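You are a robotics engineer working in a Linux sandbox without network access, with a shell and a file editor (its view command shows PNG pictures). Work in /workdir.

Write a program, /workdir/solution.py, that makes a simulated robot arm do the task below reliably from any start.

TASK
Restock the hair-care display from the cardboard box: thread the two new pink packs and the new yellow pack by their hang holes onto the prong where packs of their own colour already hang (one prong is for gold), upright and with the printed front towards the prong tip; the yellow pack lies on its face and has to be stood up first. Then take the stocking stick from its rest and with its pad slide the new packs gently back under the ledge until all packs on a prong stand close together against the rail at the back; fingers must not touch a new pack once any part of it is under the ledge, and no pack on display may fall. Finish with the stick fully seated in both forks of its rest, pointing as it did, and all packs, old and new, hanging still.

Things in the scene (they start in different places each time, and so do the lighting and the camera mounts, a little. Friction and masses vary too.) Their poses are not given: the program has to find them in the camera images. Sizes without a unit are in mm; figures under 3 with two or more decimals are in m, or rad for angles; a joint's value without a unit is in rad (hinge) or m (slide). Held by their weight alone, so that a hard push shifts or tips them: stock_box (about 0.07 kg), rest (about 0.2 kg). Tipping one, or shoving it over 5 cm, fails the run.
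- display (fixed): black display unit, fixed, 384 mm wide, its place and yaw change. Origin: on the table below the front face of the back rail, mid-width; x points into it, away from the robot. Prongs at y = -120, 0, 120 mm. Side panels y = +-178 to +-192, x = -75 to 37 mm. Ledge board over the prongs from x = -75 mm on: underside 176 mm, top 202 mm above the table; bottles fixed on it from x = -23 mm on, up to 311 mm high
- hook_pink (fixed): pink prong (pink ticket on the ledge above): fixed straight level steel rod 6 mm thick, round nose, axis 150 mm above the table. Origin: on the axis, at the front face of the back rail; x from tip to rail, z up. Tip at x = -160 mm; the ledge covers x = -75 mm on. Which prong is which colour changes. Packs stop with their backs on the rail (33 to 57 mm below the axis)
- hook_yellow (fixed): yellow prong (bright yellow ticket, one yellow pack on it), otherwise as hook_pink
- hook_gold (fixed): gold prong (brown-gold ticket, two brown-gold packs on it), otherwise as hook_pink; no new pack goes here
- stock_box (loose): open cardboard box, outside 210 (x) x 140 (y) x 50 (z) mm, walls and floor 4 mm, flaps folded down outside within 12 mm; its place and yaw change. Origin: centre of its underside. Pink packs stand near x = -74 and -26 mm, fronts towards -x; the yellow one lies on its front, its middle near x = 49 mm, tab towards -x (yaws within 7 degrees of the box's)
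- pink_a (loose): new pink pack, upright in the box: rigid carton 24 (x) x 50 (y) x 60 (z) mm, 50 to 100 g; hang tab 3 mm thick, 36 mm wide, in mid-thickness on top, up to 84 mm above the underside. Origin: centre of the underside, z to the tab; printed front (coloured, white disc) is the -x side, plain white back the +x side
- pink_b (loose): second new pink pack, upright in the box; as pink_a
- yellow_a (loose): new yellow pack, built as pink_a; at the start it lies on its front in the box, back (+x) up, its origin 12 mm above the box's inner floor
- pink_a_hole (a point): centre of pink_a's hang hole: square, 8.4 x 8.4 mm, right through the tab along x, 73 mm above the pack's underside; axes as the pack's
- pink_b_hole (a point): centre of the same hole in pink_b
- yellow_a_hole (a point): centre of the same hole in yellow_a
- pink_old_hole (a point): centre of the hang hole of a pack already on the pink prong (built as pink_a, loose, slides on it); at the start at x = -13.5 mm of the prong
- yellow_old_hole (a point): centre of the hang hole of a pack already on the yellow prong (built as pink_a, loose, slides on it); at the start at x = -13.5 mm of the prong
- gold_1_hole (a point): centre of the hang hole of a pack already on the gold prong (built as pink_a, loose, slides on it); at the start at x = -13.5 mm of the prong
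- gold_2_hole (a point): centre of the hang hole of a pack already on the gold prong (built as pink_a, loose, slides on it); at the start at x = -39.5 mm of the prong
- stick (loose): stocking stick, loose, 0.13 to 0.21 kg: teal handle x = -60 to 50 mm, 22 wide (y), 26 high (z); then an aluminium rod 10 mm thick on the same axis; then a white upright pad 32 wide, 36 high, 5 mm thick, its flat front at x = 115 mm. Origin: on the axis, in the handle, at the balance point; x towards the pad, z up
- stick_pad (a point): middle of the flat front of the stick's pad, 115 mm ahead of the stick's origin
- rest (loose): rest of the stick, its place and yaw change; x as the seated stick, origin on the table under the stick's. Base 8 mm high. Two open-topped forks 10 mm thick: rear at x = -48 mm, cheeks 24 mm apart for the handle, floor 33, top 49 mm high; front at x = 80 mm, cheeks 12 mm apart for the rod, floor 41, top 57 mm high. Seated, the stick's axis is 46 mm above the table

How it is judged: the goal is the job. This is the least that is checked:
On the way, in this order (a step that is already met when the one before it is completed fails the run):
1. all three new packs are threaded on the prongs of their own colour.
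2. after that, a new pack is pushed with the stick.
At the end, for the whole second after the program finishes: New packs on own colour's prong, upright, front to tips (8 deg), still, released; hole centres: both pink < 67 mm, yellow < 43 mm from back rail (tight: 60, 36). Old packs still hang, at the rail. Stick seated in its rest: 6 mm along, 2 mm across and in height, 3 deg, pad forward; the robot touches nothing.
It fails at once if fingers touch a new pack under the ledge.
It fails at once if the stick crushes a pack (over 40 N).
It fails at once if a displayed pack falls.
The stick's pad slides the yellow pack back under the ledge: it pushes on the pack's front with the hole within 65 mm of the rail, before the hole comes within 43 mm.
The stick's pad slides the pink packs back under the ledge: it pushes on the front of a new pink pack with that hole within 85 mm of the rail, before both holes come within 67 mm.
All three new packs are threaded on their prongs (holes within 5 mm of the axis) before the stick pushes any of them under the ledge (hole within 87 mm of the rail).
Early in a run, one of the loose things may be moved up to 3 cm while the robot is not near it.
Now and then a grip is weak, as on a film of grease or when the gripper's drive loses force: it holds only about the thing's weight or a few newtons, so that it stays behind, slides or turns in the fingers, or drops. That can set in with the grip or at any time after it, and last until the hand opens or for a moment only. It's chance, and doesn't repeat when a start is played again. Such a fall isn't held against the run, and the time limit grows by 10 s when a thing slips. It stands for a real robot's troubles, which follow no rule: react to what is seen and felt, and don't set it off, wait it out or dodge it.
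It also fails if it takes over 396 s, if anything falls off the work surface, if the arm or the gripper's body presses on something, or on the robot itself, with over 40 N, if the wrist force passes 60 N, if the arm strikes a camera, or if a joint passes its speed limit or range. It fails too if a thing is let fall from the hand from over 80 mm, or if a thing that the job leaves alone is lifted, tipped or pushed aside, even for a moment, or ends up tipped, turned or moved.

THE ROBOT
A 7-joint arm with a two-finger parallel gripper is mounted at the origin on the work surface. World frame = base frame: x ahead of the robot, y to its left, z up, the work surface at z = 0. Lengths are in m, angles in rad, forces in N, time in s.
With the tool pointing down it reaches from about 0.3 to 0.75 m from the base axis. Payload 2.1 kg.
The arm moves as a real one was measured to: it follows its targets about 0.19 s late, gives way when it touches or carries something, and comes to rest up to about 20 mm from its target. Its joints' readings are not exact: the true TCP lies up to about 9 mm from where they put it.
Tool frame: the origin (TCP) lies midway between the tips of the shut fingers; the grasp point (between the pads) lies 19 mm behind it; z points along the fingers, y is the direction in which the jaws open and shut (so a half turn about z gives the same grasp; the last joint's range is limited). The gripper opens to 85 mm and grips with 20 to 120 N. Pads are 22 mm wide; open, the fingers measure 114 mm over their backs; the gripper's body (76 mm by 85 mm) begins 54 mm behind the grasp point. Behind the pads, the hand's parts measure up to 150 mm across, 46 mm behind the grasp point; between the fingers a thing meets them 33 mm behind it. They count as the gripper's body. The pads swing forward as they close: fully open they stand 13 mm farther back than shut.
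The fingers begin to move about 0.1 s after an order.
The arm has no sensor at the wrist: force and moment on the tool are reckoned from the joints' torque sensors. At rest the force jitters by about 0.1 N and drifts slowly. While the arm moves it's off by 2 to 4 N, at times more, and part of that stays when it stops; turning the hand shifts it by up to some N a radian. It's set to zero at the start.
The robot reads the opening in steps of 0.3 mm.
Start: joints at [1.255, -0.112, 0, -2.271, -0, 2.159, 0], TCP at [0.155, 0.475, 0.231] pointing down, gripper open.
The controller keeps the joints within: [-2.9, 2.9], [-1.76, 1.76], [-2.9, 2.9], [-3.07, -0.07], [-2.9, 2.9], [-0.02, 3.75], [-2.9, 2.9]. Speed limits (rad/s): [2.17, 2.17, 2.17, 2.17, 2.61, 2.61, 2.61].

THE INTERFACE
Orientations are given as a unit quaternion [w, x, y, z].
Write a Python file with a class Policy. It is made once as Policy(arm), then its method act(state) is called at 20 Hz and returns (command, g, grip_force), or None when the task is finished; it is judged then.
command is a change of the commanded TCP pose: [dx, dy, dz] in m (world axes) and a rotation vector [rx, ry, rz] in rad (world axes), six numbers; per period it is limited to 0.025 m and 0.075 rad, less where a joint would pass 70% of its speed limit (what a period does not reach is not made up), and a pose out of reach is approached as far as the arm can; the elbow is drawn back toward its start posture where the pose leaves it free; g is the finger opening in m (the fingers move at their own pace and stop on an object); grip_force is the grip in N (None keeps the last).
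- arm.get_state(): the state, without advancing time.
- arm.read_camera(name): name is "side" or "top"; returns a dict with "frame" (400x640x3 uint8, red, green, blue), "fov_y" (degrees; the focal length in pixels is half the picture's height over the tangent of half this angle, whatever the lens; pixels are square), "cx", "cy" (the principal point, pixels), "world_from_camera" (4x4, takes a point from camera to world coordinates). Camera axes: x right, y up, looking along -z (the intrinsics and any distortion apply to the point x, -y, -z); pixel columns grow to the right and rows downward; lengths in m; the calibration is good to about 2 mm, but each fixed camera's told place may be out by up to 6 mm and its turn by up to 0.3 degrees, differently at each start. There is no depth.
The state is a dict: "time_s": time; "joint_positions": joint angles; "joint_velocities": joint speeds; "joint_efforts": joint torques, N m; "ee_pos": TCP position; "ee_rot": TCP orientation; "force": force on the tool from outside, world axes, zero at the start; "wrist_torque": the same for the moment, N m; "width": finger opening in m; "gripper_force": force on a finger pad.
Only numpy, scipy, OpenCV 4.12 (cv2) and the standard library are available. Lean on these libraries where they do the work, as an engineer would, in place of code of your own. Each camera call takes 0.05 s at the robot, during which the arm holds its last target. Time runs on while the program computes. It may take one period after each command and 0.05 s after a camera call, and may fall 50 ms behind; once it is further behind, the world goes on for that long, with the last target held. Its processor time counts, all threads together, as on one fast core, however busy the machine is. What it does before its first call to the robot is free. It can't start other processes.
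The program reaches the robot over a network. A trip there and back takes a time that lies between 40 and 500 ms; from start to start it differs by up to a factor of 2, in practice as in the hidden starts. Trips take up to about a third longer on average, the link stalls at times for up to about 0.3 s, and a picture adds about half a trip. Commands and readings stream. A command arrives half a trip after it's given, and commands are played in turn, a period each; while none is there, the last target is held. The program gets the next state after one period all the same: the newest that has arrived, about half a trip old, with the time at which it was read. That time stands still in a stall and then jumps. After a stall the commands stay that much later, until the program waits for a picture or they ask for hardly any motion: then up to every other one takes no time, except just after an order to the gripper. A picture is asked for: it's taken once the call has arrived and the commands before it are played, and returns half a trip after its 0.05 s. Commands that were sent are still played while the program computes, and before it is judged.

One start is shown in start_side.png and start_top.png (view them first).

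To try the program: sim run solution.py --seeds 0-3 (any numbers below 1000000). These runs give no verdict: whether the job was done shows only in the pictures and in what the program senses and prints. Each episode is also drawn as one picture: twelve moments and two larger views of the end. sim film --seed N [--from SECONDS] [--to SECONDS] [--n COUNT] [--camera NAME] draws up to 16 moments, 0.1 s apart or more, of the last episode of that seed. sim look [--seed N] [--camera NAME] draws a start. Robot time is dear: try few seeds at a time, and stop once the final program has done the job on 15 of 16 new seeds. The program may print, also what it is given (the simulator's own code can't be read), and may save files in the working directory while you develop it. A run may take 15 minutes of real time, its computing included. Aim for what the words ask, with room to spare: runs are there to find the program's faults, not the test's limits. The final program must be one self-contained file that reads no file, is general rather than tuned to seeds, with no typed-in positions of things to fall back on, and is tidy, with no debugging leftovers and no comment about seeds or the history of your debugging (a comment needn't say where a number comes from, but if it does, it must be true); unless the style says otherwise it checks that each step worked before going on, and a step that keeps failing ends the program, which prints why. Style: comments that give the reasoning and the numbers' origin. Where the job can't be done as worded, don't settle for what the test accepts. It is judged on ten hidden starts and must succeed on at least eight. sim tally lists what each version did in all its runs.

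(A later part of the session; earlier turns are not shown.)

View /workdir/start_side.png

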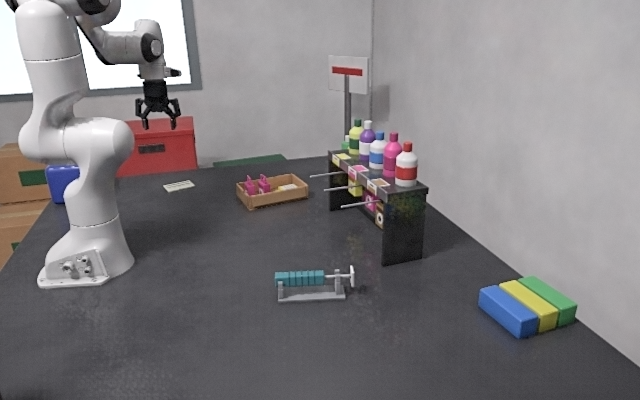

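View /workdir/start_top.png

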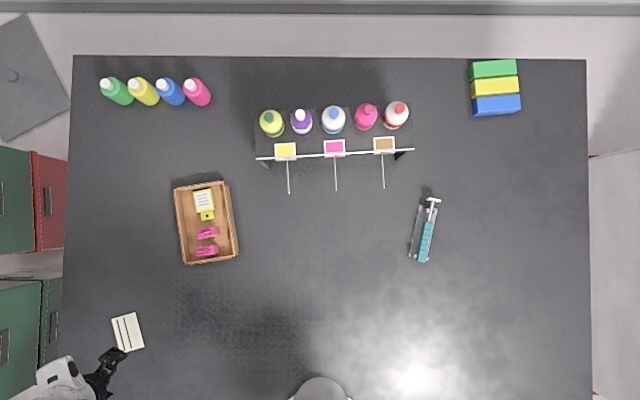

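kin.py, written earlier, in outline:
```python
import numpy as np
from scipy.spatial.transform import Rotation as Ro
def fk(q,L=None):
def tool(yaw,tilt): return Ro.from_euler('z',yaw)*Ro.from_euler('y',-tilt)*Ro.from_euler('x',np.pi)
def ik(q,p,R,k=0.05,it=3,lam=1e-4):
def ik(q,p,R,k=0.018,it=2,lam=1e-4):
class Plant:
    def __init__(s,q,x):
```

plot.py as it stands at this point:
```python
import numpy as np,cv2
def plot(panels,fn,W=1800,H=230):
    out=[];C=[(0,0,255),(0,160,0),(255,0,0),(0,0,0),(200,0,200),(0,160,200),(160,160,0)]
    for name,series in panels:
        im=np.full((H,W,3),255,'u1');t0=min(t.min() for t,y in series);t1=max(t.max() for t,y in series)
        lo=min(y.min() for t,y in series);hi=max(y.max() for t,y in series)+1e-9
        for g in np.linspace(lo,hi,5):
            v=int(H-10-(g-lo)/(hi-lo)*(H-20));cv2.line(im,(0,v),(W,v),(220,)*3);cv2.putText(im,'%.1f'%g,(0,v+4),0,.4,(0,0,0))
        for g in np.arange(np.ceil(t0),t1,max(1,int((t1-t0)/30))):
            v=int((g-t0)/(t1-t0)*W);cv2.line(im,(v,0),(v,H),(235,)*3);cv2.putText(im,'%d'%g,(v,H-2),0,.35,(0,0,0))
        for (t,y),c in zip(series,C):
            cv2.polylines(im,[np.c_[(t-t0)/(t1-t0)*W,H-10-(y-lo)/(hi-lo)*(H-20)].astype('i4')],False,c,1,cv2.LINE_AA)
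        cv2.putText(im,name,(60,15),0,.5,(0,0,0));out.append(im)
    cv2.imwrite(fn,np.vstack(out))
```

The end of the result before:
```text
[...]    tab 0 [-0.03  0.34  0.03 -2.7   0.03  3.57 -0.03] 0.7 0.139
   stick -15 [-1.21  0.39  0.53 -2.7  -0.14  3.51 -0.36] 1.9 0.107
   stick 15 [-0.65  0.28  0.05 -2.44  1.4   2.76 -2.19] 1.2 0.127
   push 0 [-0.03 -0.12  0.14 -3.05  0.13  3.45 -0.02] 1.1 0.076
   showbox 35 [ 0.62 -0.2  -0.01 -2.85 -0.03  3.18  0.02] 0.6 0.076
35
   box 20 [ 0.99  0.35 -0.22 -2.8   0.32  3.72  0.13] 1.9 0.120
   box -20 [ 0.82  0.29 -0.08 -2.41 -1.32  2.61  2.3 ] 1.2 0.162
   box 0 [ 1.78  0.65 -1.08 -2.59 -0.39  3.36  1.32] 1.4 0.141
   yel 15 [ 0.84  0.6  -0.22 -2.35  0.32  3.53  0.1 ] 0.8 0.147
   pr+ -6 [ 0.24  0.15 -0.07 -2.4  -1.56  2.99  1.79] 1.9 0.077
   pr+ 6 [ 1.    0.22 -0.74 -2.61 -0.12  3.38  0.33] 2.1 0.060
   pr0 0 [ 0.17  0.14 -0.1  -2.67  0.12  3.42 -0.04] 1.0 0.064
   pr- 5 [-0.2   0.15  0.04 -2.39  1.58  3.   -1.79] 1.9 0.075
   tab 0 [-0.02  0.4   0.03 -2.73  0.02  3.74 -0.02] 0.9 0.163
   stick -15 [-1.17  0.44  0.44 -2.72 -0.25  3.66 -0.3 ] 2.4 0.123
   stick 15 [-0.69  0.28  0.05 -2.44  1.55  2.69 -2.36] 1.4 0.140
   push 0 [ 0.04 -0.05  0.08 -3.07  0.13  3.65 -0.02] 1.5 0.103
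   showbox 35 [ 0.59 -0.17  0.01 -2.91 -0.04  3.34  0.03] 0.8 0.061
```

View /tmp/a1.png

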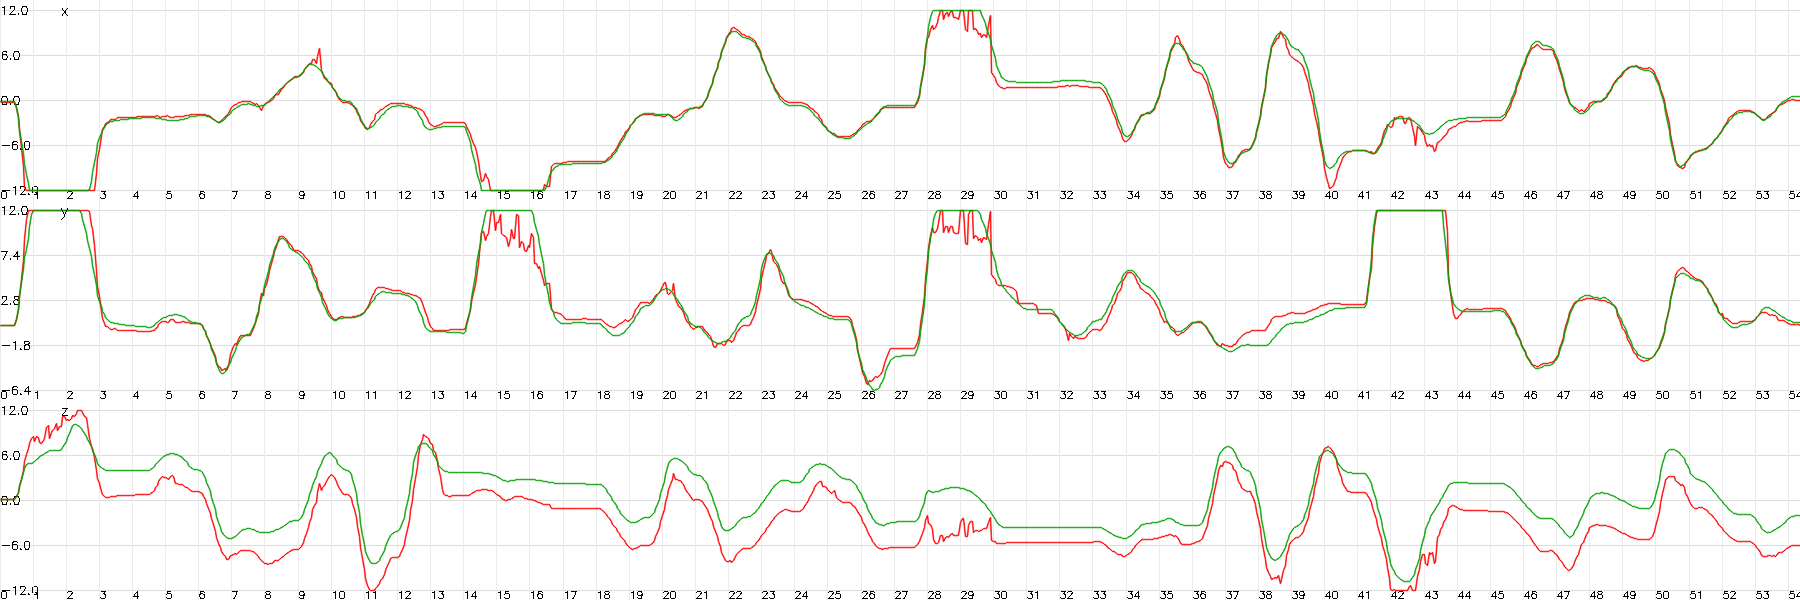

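```bash
cd /workdir; cat > /tmp/t.py <<'E'
import pickle,sys,glob;sys.path.insert(0,'.')
from kin import *
from plot import plot
from scipy.optimize import least_squares
from multiprocessing import Pool
np.set_printoptions(precision=3,suppress=True,linewidth=200)
log,pics=pickle.load(open(sorted(glob.glob('data/ex3*'))[int(sys.argv[1])],'rb'))
t=np.array([l[1]['time_s'] for l in log]);Q=np.array([l[1]['joint_positions'] for l in log]);P=np.array([l[1]['ee_pos'] for l in log])
RR=Ro.from_quat([l[1]['ee_rot'] for l in log],scalar_first=True)
q=Q0;C=[]
for l in log:
    q=ik(q,l[2],Ro.from_quat(l[3]));C.append(q)
C=np.array(C)
tag=np.array([l[0]=='id' for l in log]);w=np.where(tag,1,.05)[:,None]
class Pl(Plant):
    def step(s,qd,n=1):
        x=s.x;J=fk(s.q,x[20])[2]
        K=J.T@np.diag([750]*3+[x[1]]*3)@J+np.diag(x[13:20])
        D=J.T@np.diag([37]*3+[2]*3)@J*x[3]+np.diag([4,6,5,5,3,2,1])*x[4];f=x[5:12];h=.05
        A=D+h*K;t=K@(qd-s.q)-J[2]*x[0];v=s.v
        for it in range(8):
            for j in range(7):
                r=t[j]-A[j]@v+A[j,j]*v[j];v[j]=np.sign(r)*max(abs(r)-f[j],0)/A[j,j]
        s.q=s.q+h*v;return s.q
def sim(x):
    pl=Pl(Q[0],x);S=np.array([pl.step(c,1).copy() for c in C]);i=np.arange(len(S))
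    S=np.array([np.interp(i-x[12],i,s) for s in S.T]).T;F=[fk(s) for s in S]
    return S,np.array([f[0] for f in F]),(Ro.from_matrix([f[1] for f in F])*RR.inv()).as_rotvec()
def res(z):
    S,p,e=sim(np.exp(z));return np.r_[((p-P)*w).ravel()*1e3,(e*w).ravel()*200,1*(z-z0)]
z0=np.log([3,15,1,1,1.3,2,1.7,1.3,1.7,1.1,1,.7,9,60,45,75,40,50,40,15,.107])
pool=Pool(4)
def jac(z):
    r=pool.map(res,[z]+[z+d for d in np.eye(len(z))*.03]);return ((np.array(r[1:])-r[0])/.03).T
r=least_squares(res,z0,max_nfev=20,jac=jac,loss='soft_l1');x=np.exp(r.x);print(repr(x),np.sqrt(np.mean(r.fun**2)))
E
export OMP_NUM_THREADS=1 OPENBLAS_NUM_THREADS=1; python3 /tmp/t.py 0;python3 /tmp/t.py 1
```

```text
array([  2.852,  48.616,   1.   ,   1.179,   0.405,   4.969,   0.867,   0.716,   1.468,   1.834,   0.64 ,   2.95 ,   8.551, 261.274,   7.572,  73.735,  45.739,  84.888,   9.832,  68.166,   0.064]) 0.4965919624129495
array([  2.743,  46.513,   1.   ,   1.158,   0.364,   3.05 ,   0.854,   0.825,   1.312,   1.822,   0.668,   2.801,  10.994, 141.378,   5.292,  76.073,  36.119,  84.741,  11.597,  64.93 ,   0.067]) 0.5417929796959946
```

```bash
cd /workdir; sed -i 's/np.diag(\[750\]\*3+\[x\[1\]\]\*3)@J+np.diag(x\[13:20\])/np.diag([x[2]]*3+[x[1]]*3)@J+np.diag([40,30,50,25,35,25,10])/; s/fk(s.q,x\[20\])/fk(s.q,x[13])/; s/^z0=.*/z0=np.log([1.5,15,400,1,1,1,1,1,1,.6,.6,.4,9,.107])/' /tmp/t.py; export OMP_NUM_THREADS=1 OPENBLAS_NUM_THREADS=1; python3 /tmp/t.py 0;python3 /tmp/t.py 1
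```

```text
array([  2.969,  39.079, 792.703,   1.852,   0.342,   1.517,   1.414,   0.818,   1.385,   0.826,   0.847,   0.864,   7.997,   0.095]) 0.6091714208473186
array([  3.349,  44.974, 919.948,   2.157,   0.49 ,   1.671,   1.565,   0.811,   1.511,   0.819,   0.908,   0.937,  10.483,   0.093]) 0.6423712822827389
```

```bash
mkdir -p /workdir/src; cd /workdir; cat > src/a_head.py <<'E'
"""Restock the hair-care display: thread three packs on their prongs, push them home with the stick."""
from collections import deque, namedtuple

import cv2
import numpy as np
from scipy.optimize import least_squares
from scipy.spatial.transform import Rotation

cv2.setNumThreads(1)
MM, DEG, PERIOD = 1e-3, np.pi / 180, 0.05
UP = np.array([0., 0., 1.])


class Failure(Exception):
    """A step cannot be done: the program says why and ends."""


class Retry(Exception):
    """A step went wrong in a way that a fresh look and a fresh grip may cure."""


def transform(position=(0, 0, 0), axes='z', angles=0.):
    """4x4 pose from a position and Euler angles."""
    pose = np.eye(4)
    pose[:3, :3] = Rotation.from_euler(axes, angles).as_matrix()
    pose[:3, 3] = position
    return pose


def apply(pose, points):
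    return np.asarray(points) @ pose[:3, :3].T + pose[:3, 3]


def difference(a, b):
    """Shift and rotation vector, in world axes, that take pose b to pose a."""
    return np.r_[a[:3, 3] - b[:3, 3], Rotation.from_matrix(a[:3, :3] @ b[:3, :3].T).as_rotvec()]


def displaced(pose, change):
    """Inverse of difference()."""
    moved = np.eye(4)
    moved[:3, :3] = Rotation.from_rotvec(change[3:]).as_matrix() @ pose[:3, :3]
    moved[:3, 3] = pose[:3, 3] + change[:3]
    return moved


def wrap(angle):
    return (angle + np.pi) % (2 * np.pi) - np.pi


def heading(vector):
    return np.arctan2(vector[1], vector[0])


def ahead(yaw):
    return np.array([np.cos(yaw), np.sin(yaw), 0.])


def tool(stance):
    """Tool pose of a stance (x, y, z, yaw, tilt): jaws level, fingers leaning towards `yaw` by `tilt`."""
    return transform(stance[:3], 'ZYX', [stance[3], -stance[4], np.pi])


E
cat > src/b_arm.py <<'E'
# ---------------------------------------------------------------------------------------- the arm

# Franka Panda link table (a, d, alpha; modified Denavit-Hartenberg). With TCP_LENGTH past the
# last joint it reproduces the TCP that the robot reports.
LINKS = [(0, .333, 0), (0, 0, -90), (0, .316, 90), (.0825, 0, 90), (-.0825, .384, -90), (0, 0, 90), (.088, 0, 90)]
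TCP_LENGTH, FLANGE_LENGTH = 0.2804, 0.107
JOINT_LOW = np.array([-2.9, -1.76, -2.9, -3.07, -2.9, -0.02, -2.9])
JOINT_HIGH = np.array([2.9, 1.76, 2.9, -0.07, 2.9, 3.75, 2.9])
# The arm acts like springs at the flange and in the joints, pulling against dry joint friction.
# These figures describe recorded trial moves to about 0.6 mm; only their ratios matter here.
FLANGE_SPRING = np.diag([800.] * 3 + [42.] * 3)
JOINT_SPRING = np.diag([40., 30, 50, 25, 35, 25, 10])
JOINT_FRICTION = np.array([1.55, 1.45, 0.8, 1.4, 0.82, 0.87, 0.88])
ELBOW_PULL = 0.036      # share of joint 3's angle that the controller tries to remove each period


def kinematics(joints, length=TCP_LENGTH):
    """Pose and Jacobian of the point `length` along the last joint's axis."""
    pose, axes, origins = np.eye(4), [], []
    for (a, d, alpha), angle in zip(LINKS, joints):
        c, s, ca, sa = np.cos(angle), np.sin(angle), np.cos(alpha * DEG), np.sin(alpha * DEG)
        pose = pose @ [[c, -s, 0, a], [s * ca, c * ca, -sa, -sa * d], [s * sa, c * sa, ca, ca * d], [0, 0, 0, 1]]
        axes.append(pose[:3, 2])
        origins.append(pose[:3, 3].copy())
    pose[:3, 3] += length * pose[:3, 2]
    return pose, np.vstack([np.cross(axes, pose[:3, 3] - origins).T, np.transpose(axes)])


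def joint_step(joints, goal):
    """The change of joint targets that the robot's controller will make for a new TCP target."""
    pose, jacobian = kinematics(joints)
    inverse = jacobian.T @ np.linalg.inv(jacobian @ jacobian.T + 1e-5 * np.eye(6))
    pull = np.zeros(7)
    pull[2] = -ELBOW_PULL * joints[2]
    return inverse @ (difference(goal, pose) - jacobian @ pull) + pull


class Servo:
    """Turns wanted poses into commands, making up for the arm's friction and sag.

    Friction alone leaves the TCP up to 8 mm short of its target, and with half a second of delay
    feedback is too slow to cross that dead band. So each joint's target is led by the stretch that
    just overcomes its friction, in the direction in which it is about to move. A slow integrator
    removes what is left.
    """

    def __init__(self, joints):
        self.joints = np.array(joints)              # where the joints are meant to be
        self.sent = kinematics(joints)[0]           # the controller's present target
        self.lean = np.zeros(7)                     # -1..1: which way each joint is being led
        self.lead = np.zeros(7)
        self.trim = np.zeros(6)                     # the integrator
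        self.trail = deque([self.sent] * 14, 14)    # wanted poses of the last 0.7 s, oldest first
        self.error = np.zeros(6)

    def command(self, wanted, measured, free):
        """`free` (3x3) projects onto the directions in which no contact holds the arm back."""
        # The arm runs 0.35 to 0.7 s behind, so it is compared with the nearest pose of that age.
        ages = np.array([pose[:3, 3] for pose in self.trail])
        nearest = np.argmin(np.linalg.norm(ages[:8] - measured[:3, 3], axis=1))
        self.error = difference(self.trail[nearest], measured)
        pace = difference(wanted, self.trail[0]) / (14 * PERIOD)
        if np.linalg.norm(pace[:3]) < 0.06 and np.linalg.norm(pace[3:]) < 0.1:
            step = np.r_[free @ np.clip(self.error[:3], -4 * MM, 4 * MM), 0.5 * np.clip(self.error[3:], -.02, .02)]
            self.trim += GAIN * PERIOD * step
        self.trail.append(wanted)

        aim = displaced(wanted, self.trim)
        step = joint_step(self.joints, aim)
        self.joints += step
        self.lean = np.clip(self.lean + step / EPS, -1, 1)
        flange = kinematics(self.joints, FLANGE_LENGTH)[1]
        stretch = np.linalg.solve(flange.T @ FLANGE_SPRING @ flange + JOINT_SPRING, JOINT_FRICTION * self.lean)
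        # Slightly too little lead cannot cause hunting; its rate is kept within the command limits.
        self.lead += np.clip(SHARE * stretch - self.lead, -0.012, 0.012)
        target = displaced(aim, kinematics(self.joints)[1] @ self.lead)
        change = difference(target, self.sent)
        change /= max(1, np.linalg.norm(change[:3]) / 0.024, np.linalg.norm(change[3:]) / 0.07)
        self.sent = displaced(self.sent, change)
        return change


GAIN, EPS, SHARE = 1.0, 0.0006, 0.85
E
cat > /tmp/s.py <<'E'
import sys;sys.path.insert(0,'.')
import kin
from plot import plot
exec(open('src/a_head.py').read()+open('src/b_arm.py').read())
class Pl:
    def __init__(s,q,mode):
        s.q=q.copy();s.v=np.zeros(7);s.qd=q.copy();s.T=kinematics(q)[0];s.mode=mode
    def step(s,c):
        s.T=displaced(s.T,c);s.qd=kin.ik(s.qd,s.T[:3,3],Rotation.from_matrix(s.T[:3,:3]))
        J=kinematics(s.q,.095)[1]
        if s.mode: kx,kr,kq,f=750,46,[141,5.3,76,36,85,11.6,65],[3.05,.854,.825,1.31,1.82,.668,2.8];J=kinematics(s.q,.067)[1]
        else: kx,kr,kq,f=920,45,[40,30,50,25,35,25,10],[1.67,1.56,.81,1.51,.82,.91,.94]
        K=J.T@np.diag([kx]*3+[kr]*3)@J+np.diag(kq);D=J.T@np.diag([37]*3+[2]*3)@J*(1.2 if s.mode else 2)+np.diag([4,6,5,5,3,2,1])*.4
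        A=D+.05*K;t=K@(s.qd-s.q)-J[2]*3;v=s.v
        for it in range(10):
            for j in range(7):
                r=t[j]-A[j]@v+A[j,j]*v[j];v[j]=np.sign(r)*max(abs(r)-f[j],0)/A[j,j]
        s.q=s.q+.05*v;return s.q
def run(mode,delay):
    pl=Pl(kin.Q0,mode);sv=Servo(kin.Q0);qs=[kin.Q0]*delay;cur=np.r_[pl.T[:3,3],1.255,0];W=[];M=[]
    def go(g,T,w):
        nonlocal cur
        g=np.array(g,float);n=int(T*20)
        for i in range(n+int(w*20)):
            u=min(1,(i+1)/n);u=u*u*(3-2*u);s=cur+(g-cur)*u
            m=kinematics(qs[-delay])[0];qs.append(pl.step(sv.command(tool(s),m,np.eye(3))).copy());W.append(s[:3]);M.append(kinematics(qs[-1])[0][:3,3])
        cur=g
    go([.43,.3,.1,0,.2],3,2);go([.43,.3,.03,0,.2],1.5,2);go([.43,.3,.1,0,.2],1.5,0);go([.55,.12,.05,0,.2],2,1);go([.55,.12,.03,0,.2],2,1);go([.55,.12,.107,0,.2],1.5,2);go([.57,.12,.107,0,.2],1.5,1);go([.6,.12,.107,0,.2],2,1)
    go([.6,.122,.105,0,.2],.3,3);go([.6,.118,.108,0,.2],.3,3)
    W=np.array(W);M=np.array(M);return (M[2:]-W[:-2])*1e3
if __name__=='__main__':
  pan=[]
  for GAIN,EPS,SHARE in ((1,.0006,0),(1,.0006,.85),(1,.0003,.85),(1.3,.001,.9)):
    for mode,delay in ((0,7),(1,10)):
        e=np.clip(run(mode,delay),-5,5);t=np.arange(len(e))*.05
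        pan.append((str((GAIN,EPS,SHARE,mode)),[(t,e[:,k]) for k in range(3)]))
  plot(pan,'/tmp/a.png',H=160)
E
python3 /tmp/s.py
```

View /tmp/a.png

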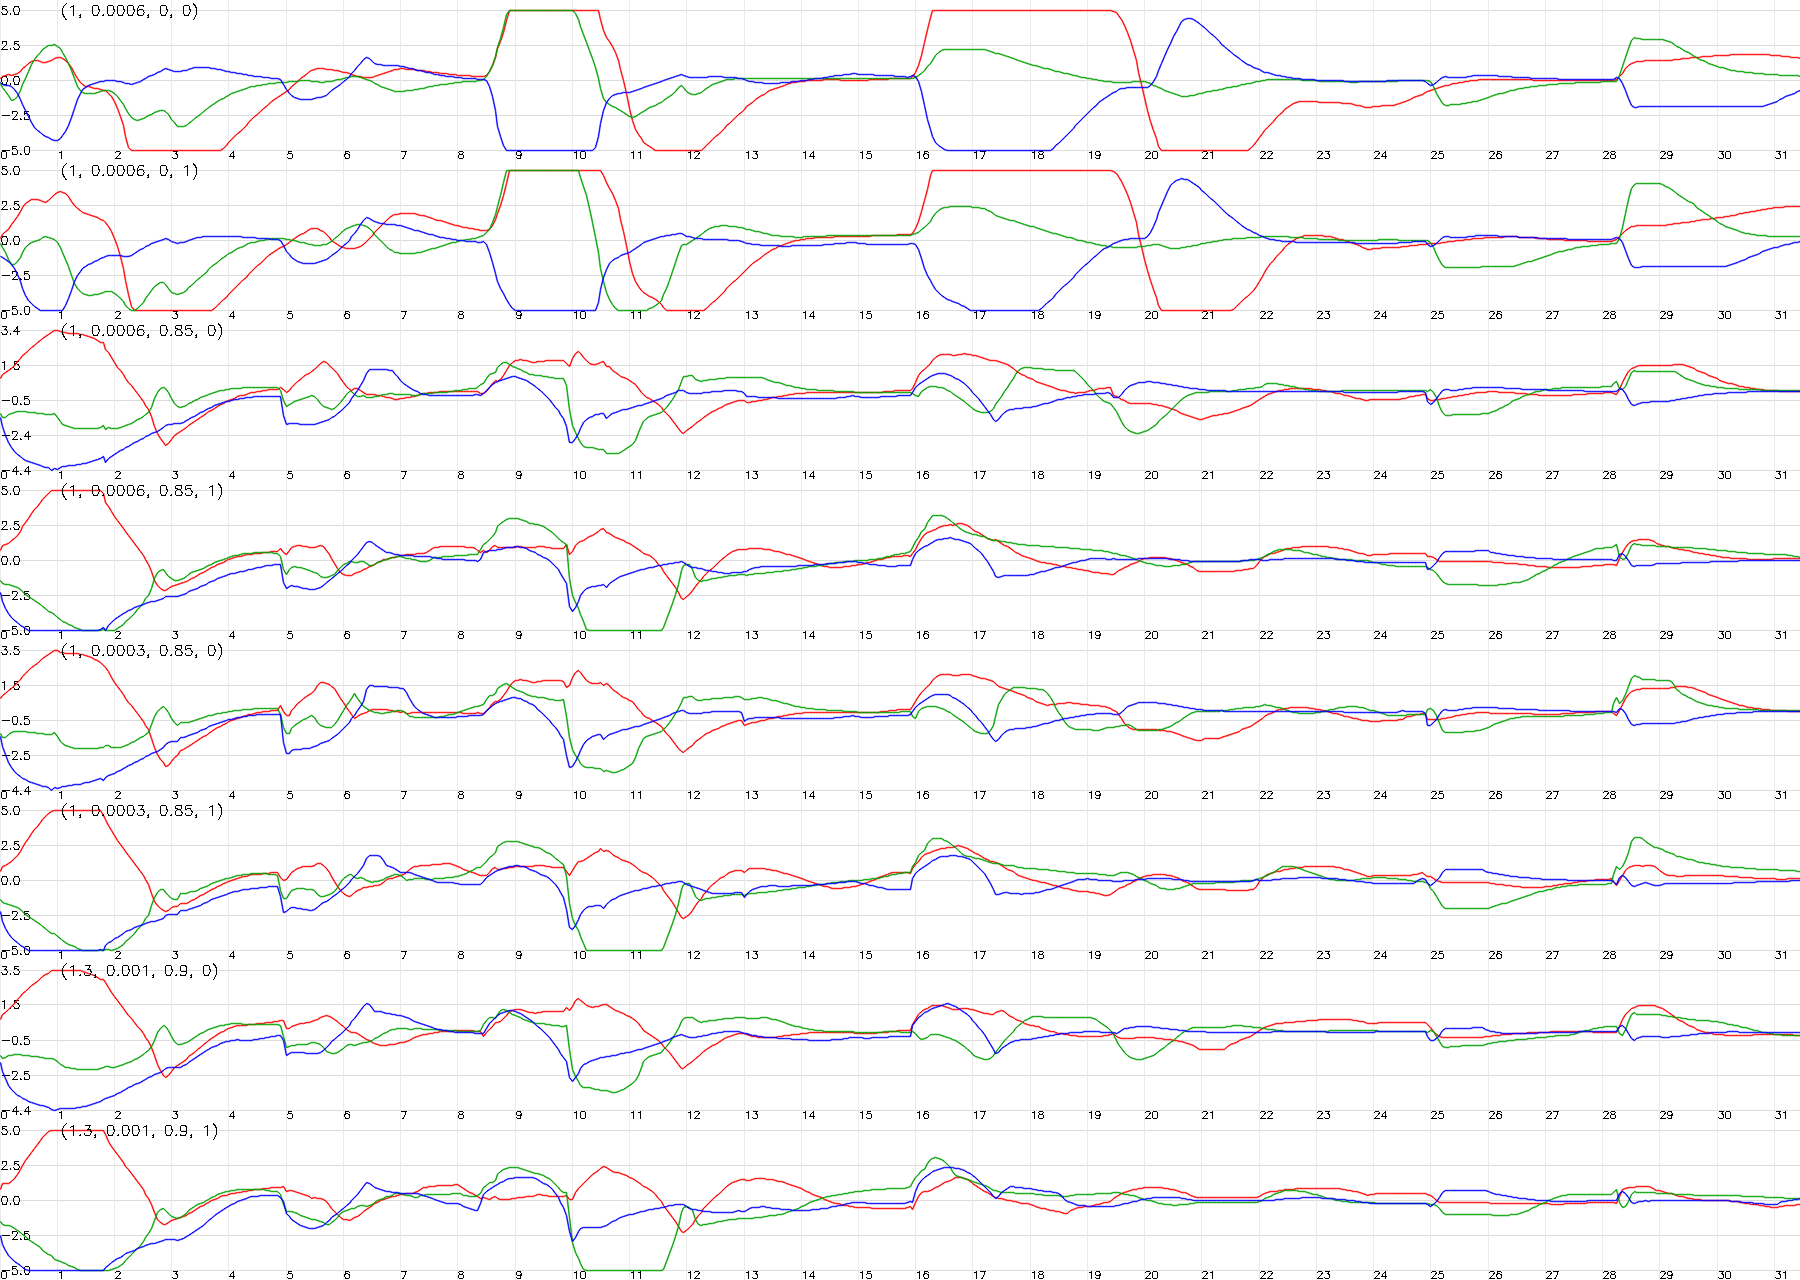

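```bash
cd /workdir; sed -i 's/^GAIN, EPS, SHARE = .*/GAIN, EPS, SHARE = 1.2, 0.0007, 0.92/' src/b_arm.py; cat > /tmp/t.py <<'E'
import pickle,glob,cv2,numpy as np
fs=sorted(glob.glob('data/g_*.pkl'))
rows=[]
for c,(x,y,w,h) in (('top',(160,100,300,180)),('side',(160,130,300,190))):
  for i in (1,4,7):
    f=pickle.load(open(fs[i],'rb'))[c][0]['frame'][y:y+h,x:x+w]
    ycc=cv2.cvtColor(f.astype('f4')/255,cv2.COLOR_RGB2YCrCb)*255;cr=ycc[...,1]-127.5;cb=ycc[...,2]-127.5
    sc=np.full((h,w,3),255,'u1');sc[h//2]=200;sc[:,w//2]=200
    for a,b,col in zip(cr.ravel(),cb.ravel(),f.reshape(-1,3)): sc[int(h/2-a*1.1),int(w/2+b*1.1)]=col[::-1]
    g=lambda a:cv2.cvtColor(np.clip(a,0,255).astype('u1'),cv2.COLOR_GRAY2BGR)
    rows.append(np.hstack([f[:,:,::-1],g(128+2*(cr+cb)),g(128+2*(-cr)),sc]))
cv2.imwrite('/tmp/a.png',cv2.resize(np.vstack(rows),None,fx=1.5,fy=1.5))
d=pickle.load(open(fs[4],'rb'));f=d['top'][0]['frame'];ycc=cv2.cvtColor(f,cv2.COLOR_RGB2YCrCb).astype(int)-[0,128,128]
for n,(u,v) in dict(gold=(272,155),yel=(321,156),pink=(370,157),box=(190,225),pack=(209,249),tab=(207,212),teal=(429,245),table=(320,250)).items(): print(n,ycc[v,u])
print(ycc[157,355:386,1]);print(ycc[157,355:386,0])
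E
python3 /tmp/t.py
```

View /tmp/a.png

```text
gold [167  20 -28]
yel [224  12 -51]
pink [176  56   8]
box [143  19 -22]
pack [144  51   6]
tab [148   9 -35]
teal [142 -25  13]
table [109   1   1]
[ 4  4  4  5  9 14 10 36 46 52 56 57 57 57 57 56 57 57 56 56 54 51 44 35
 12  9  8  5  4  3  3]
[109 106 101  90 126 219 241 186 167 173 173 173 174 174 173 176 175 175
 176 176 175 175 170 198 238 243  76 100 109 112 114]
```

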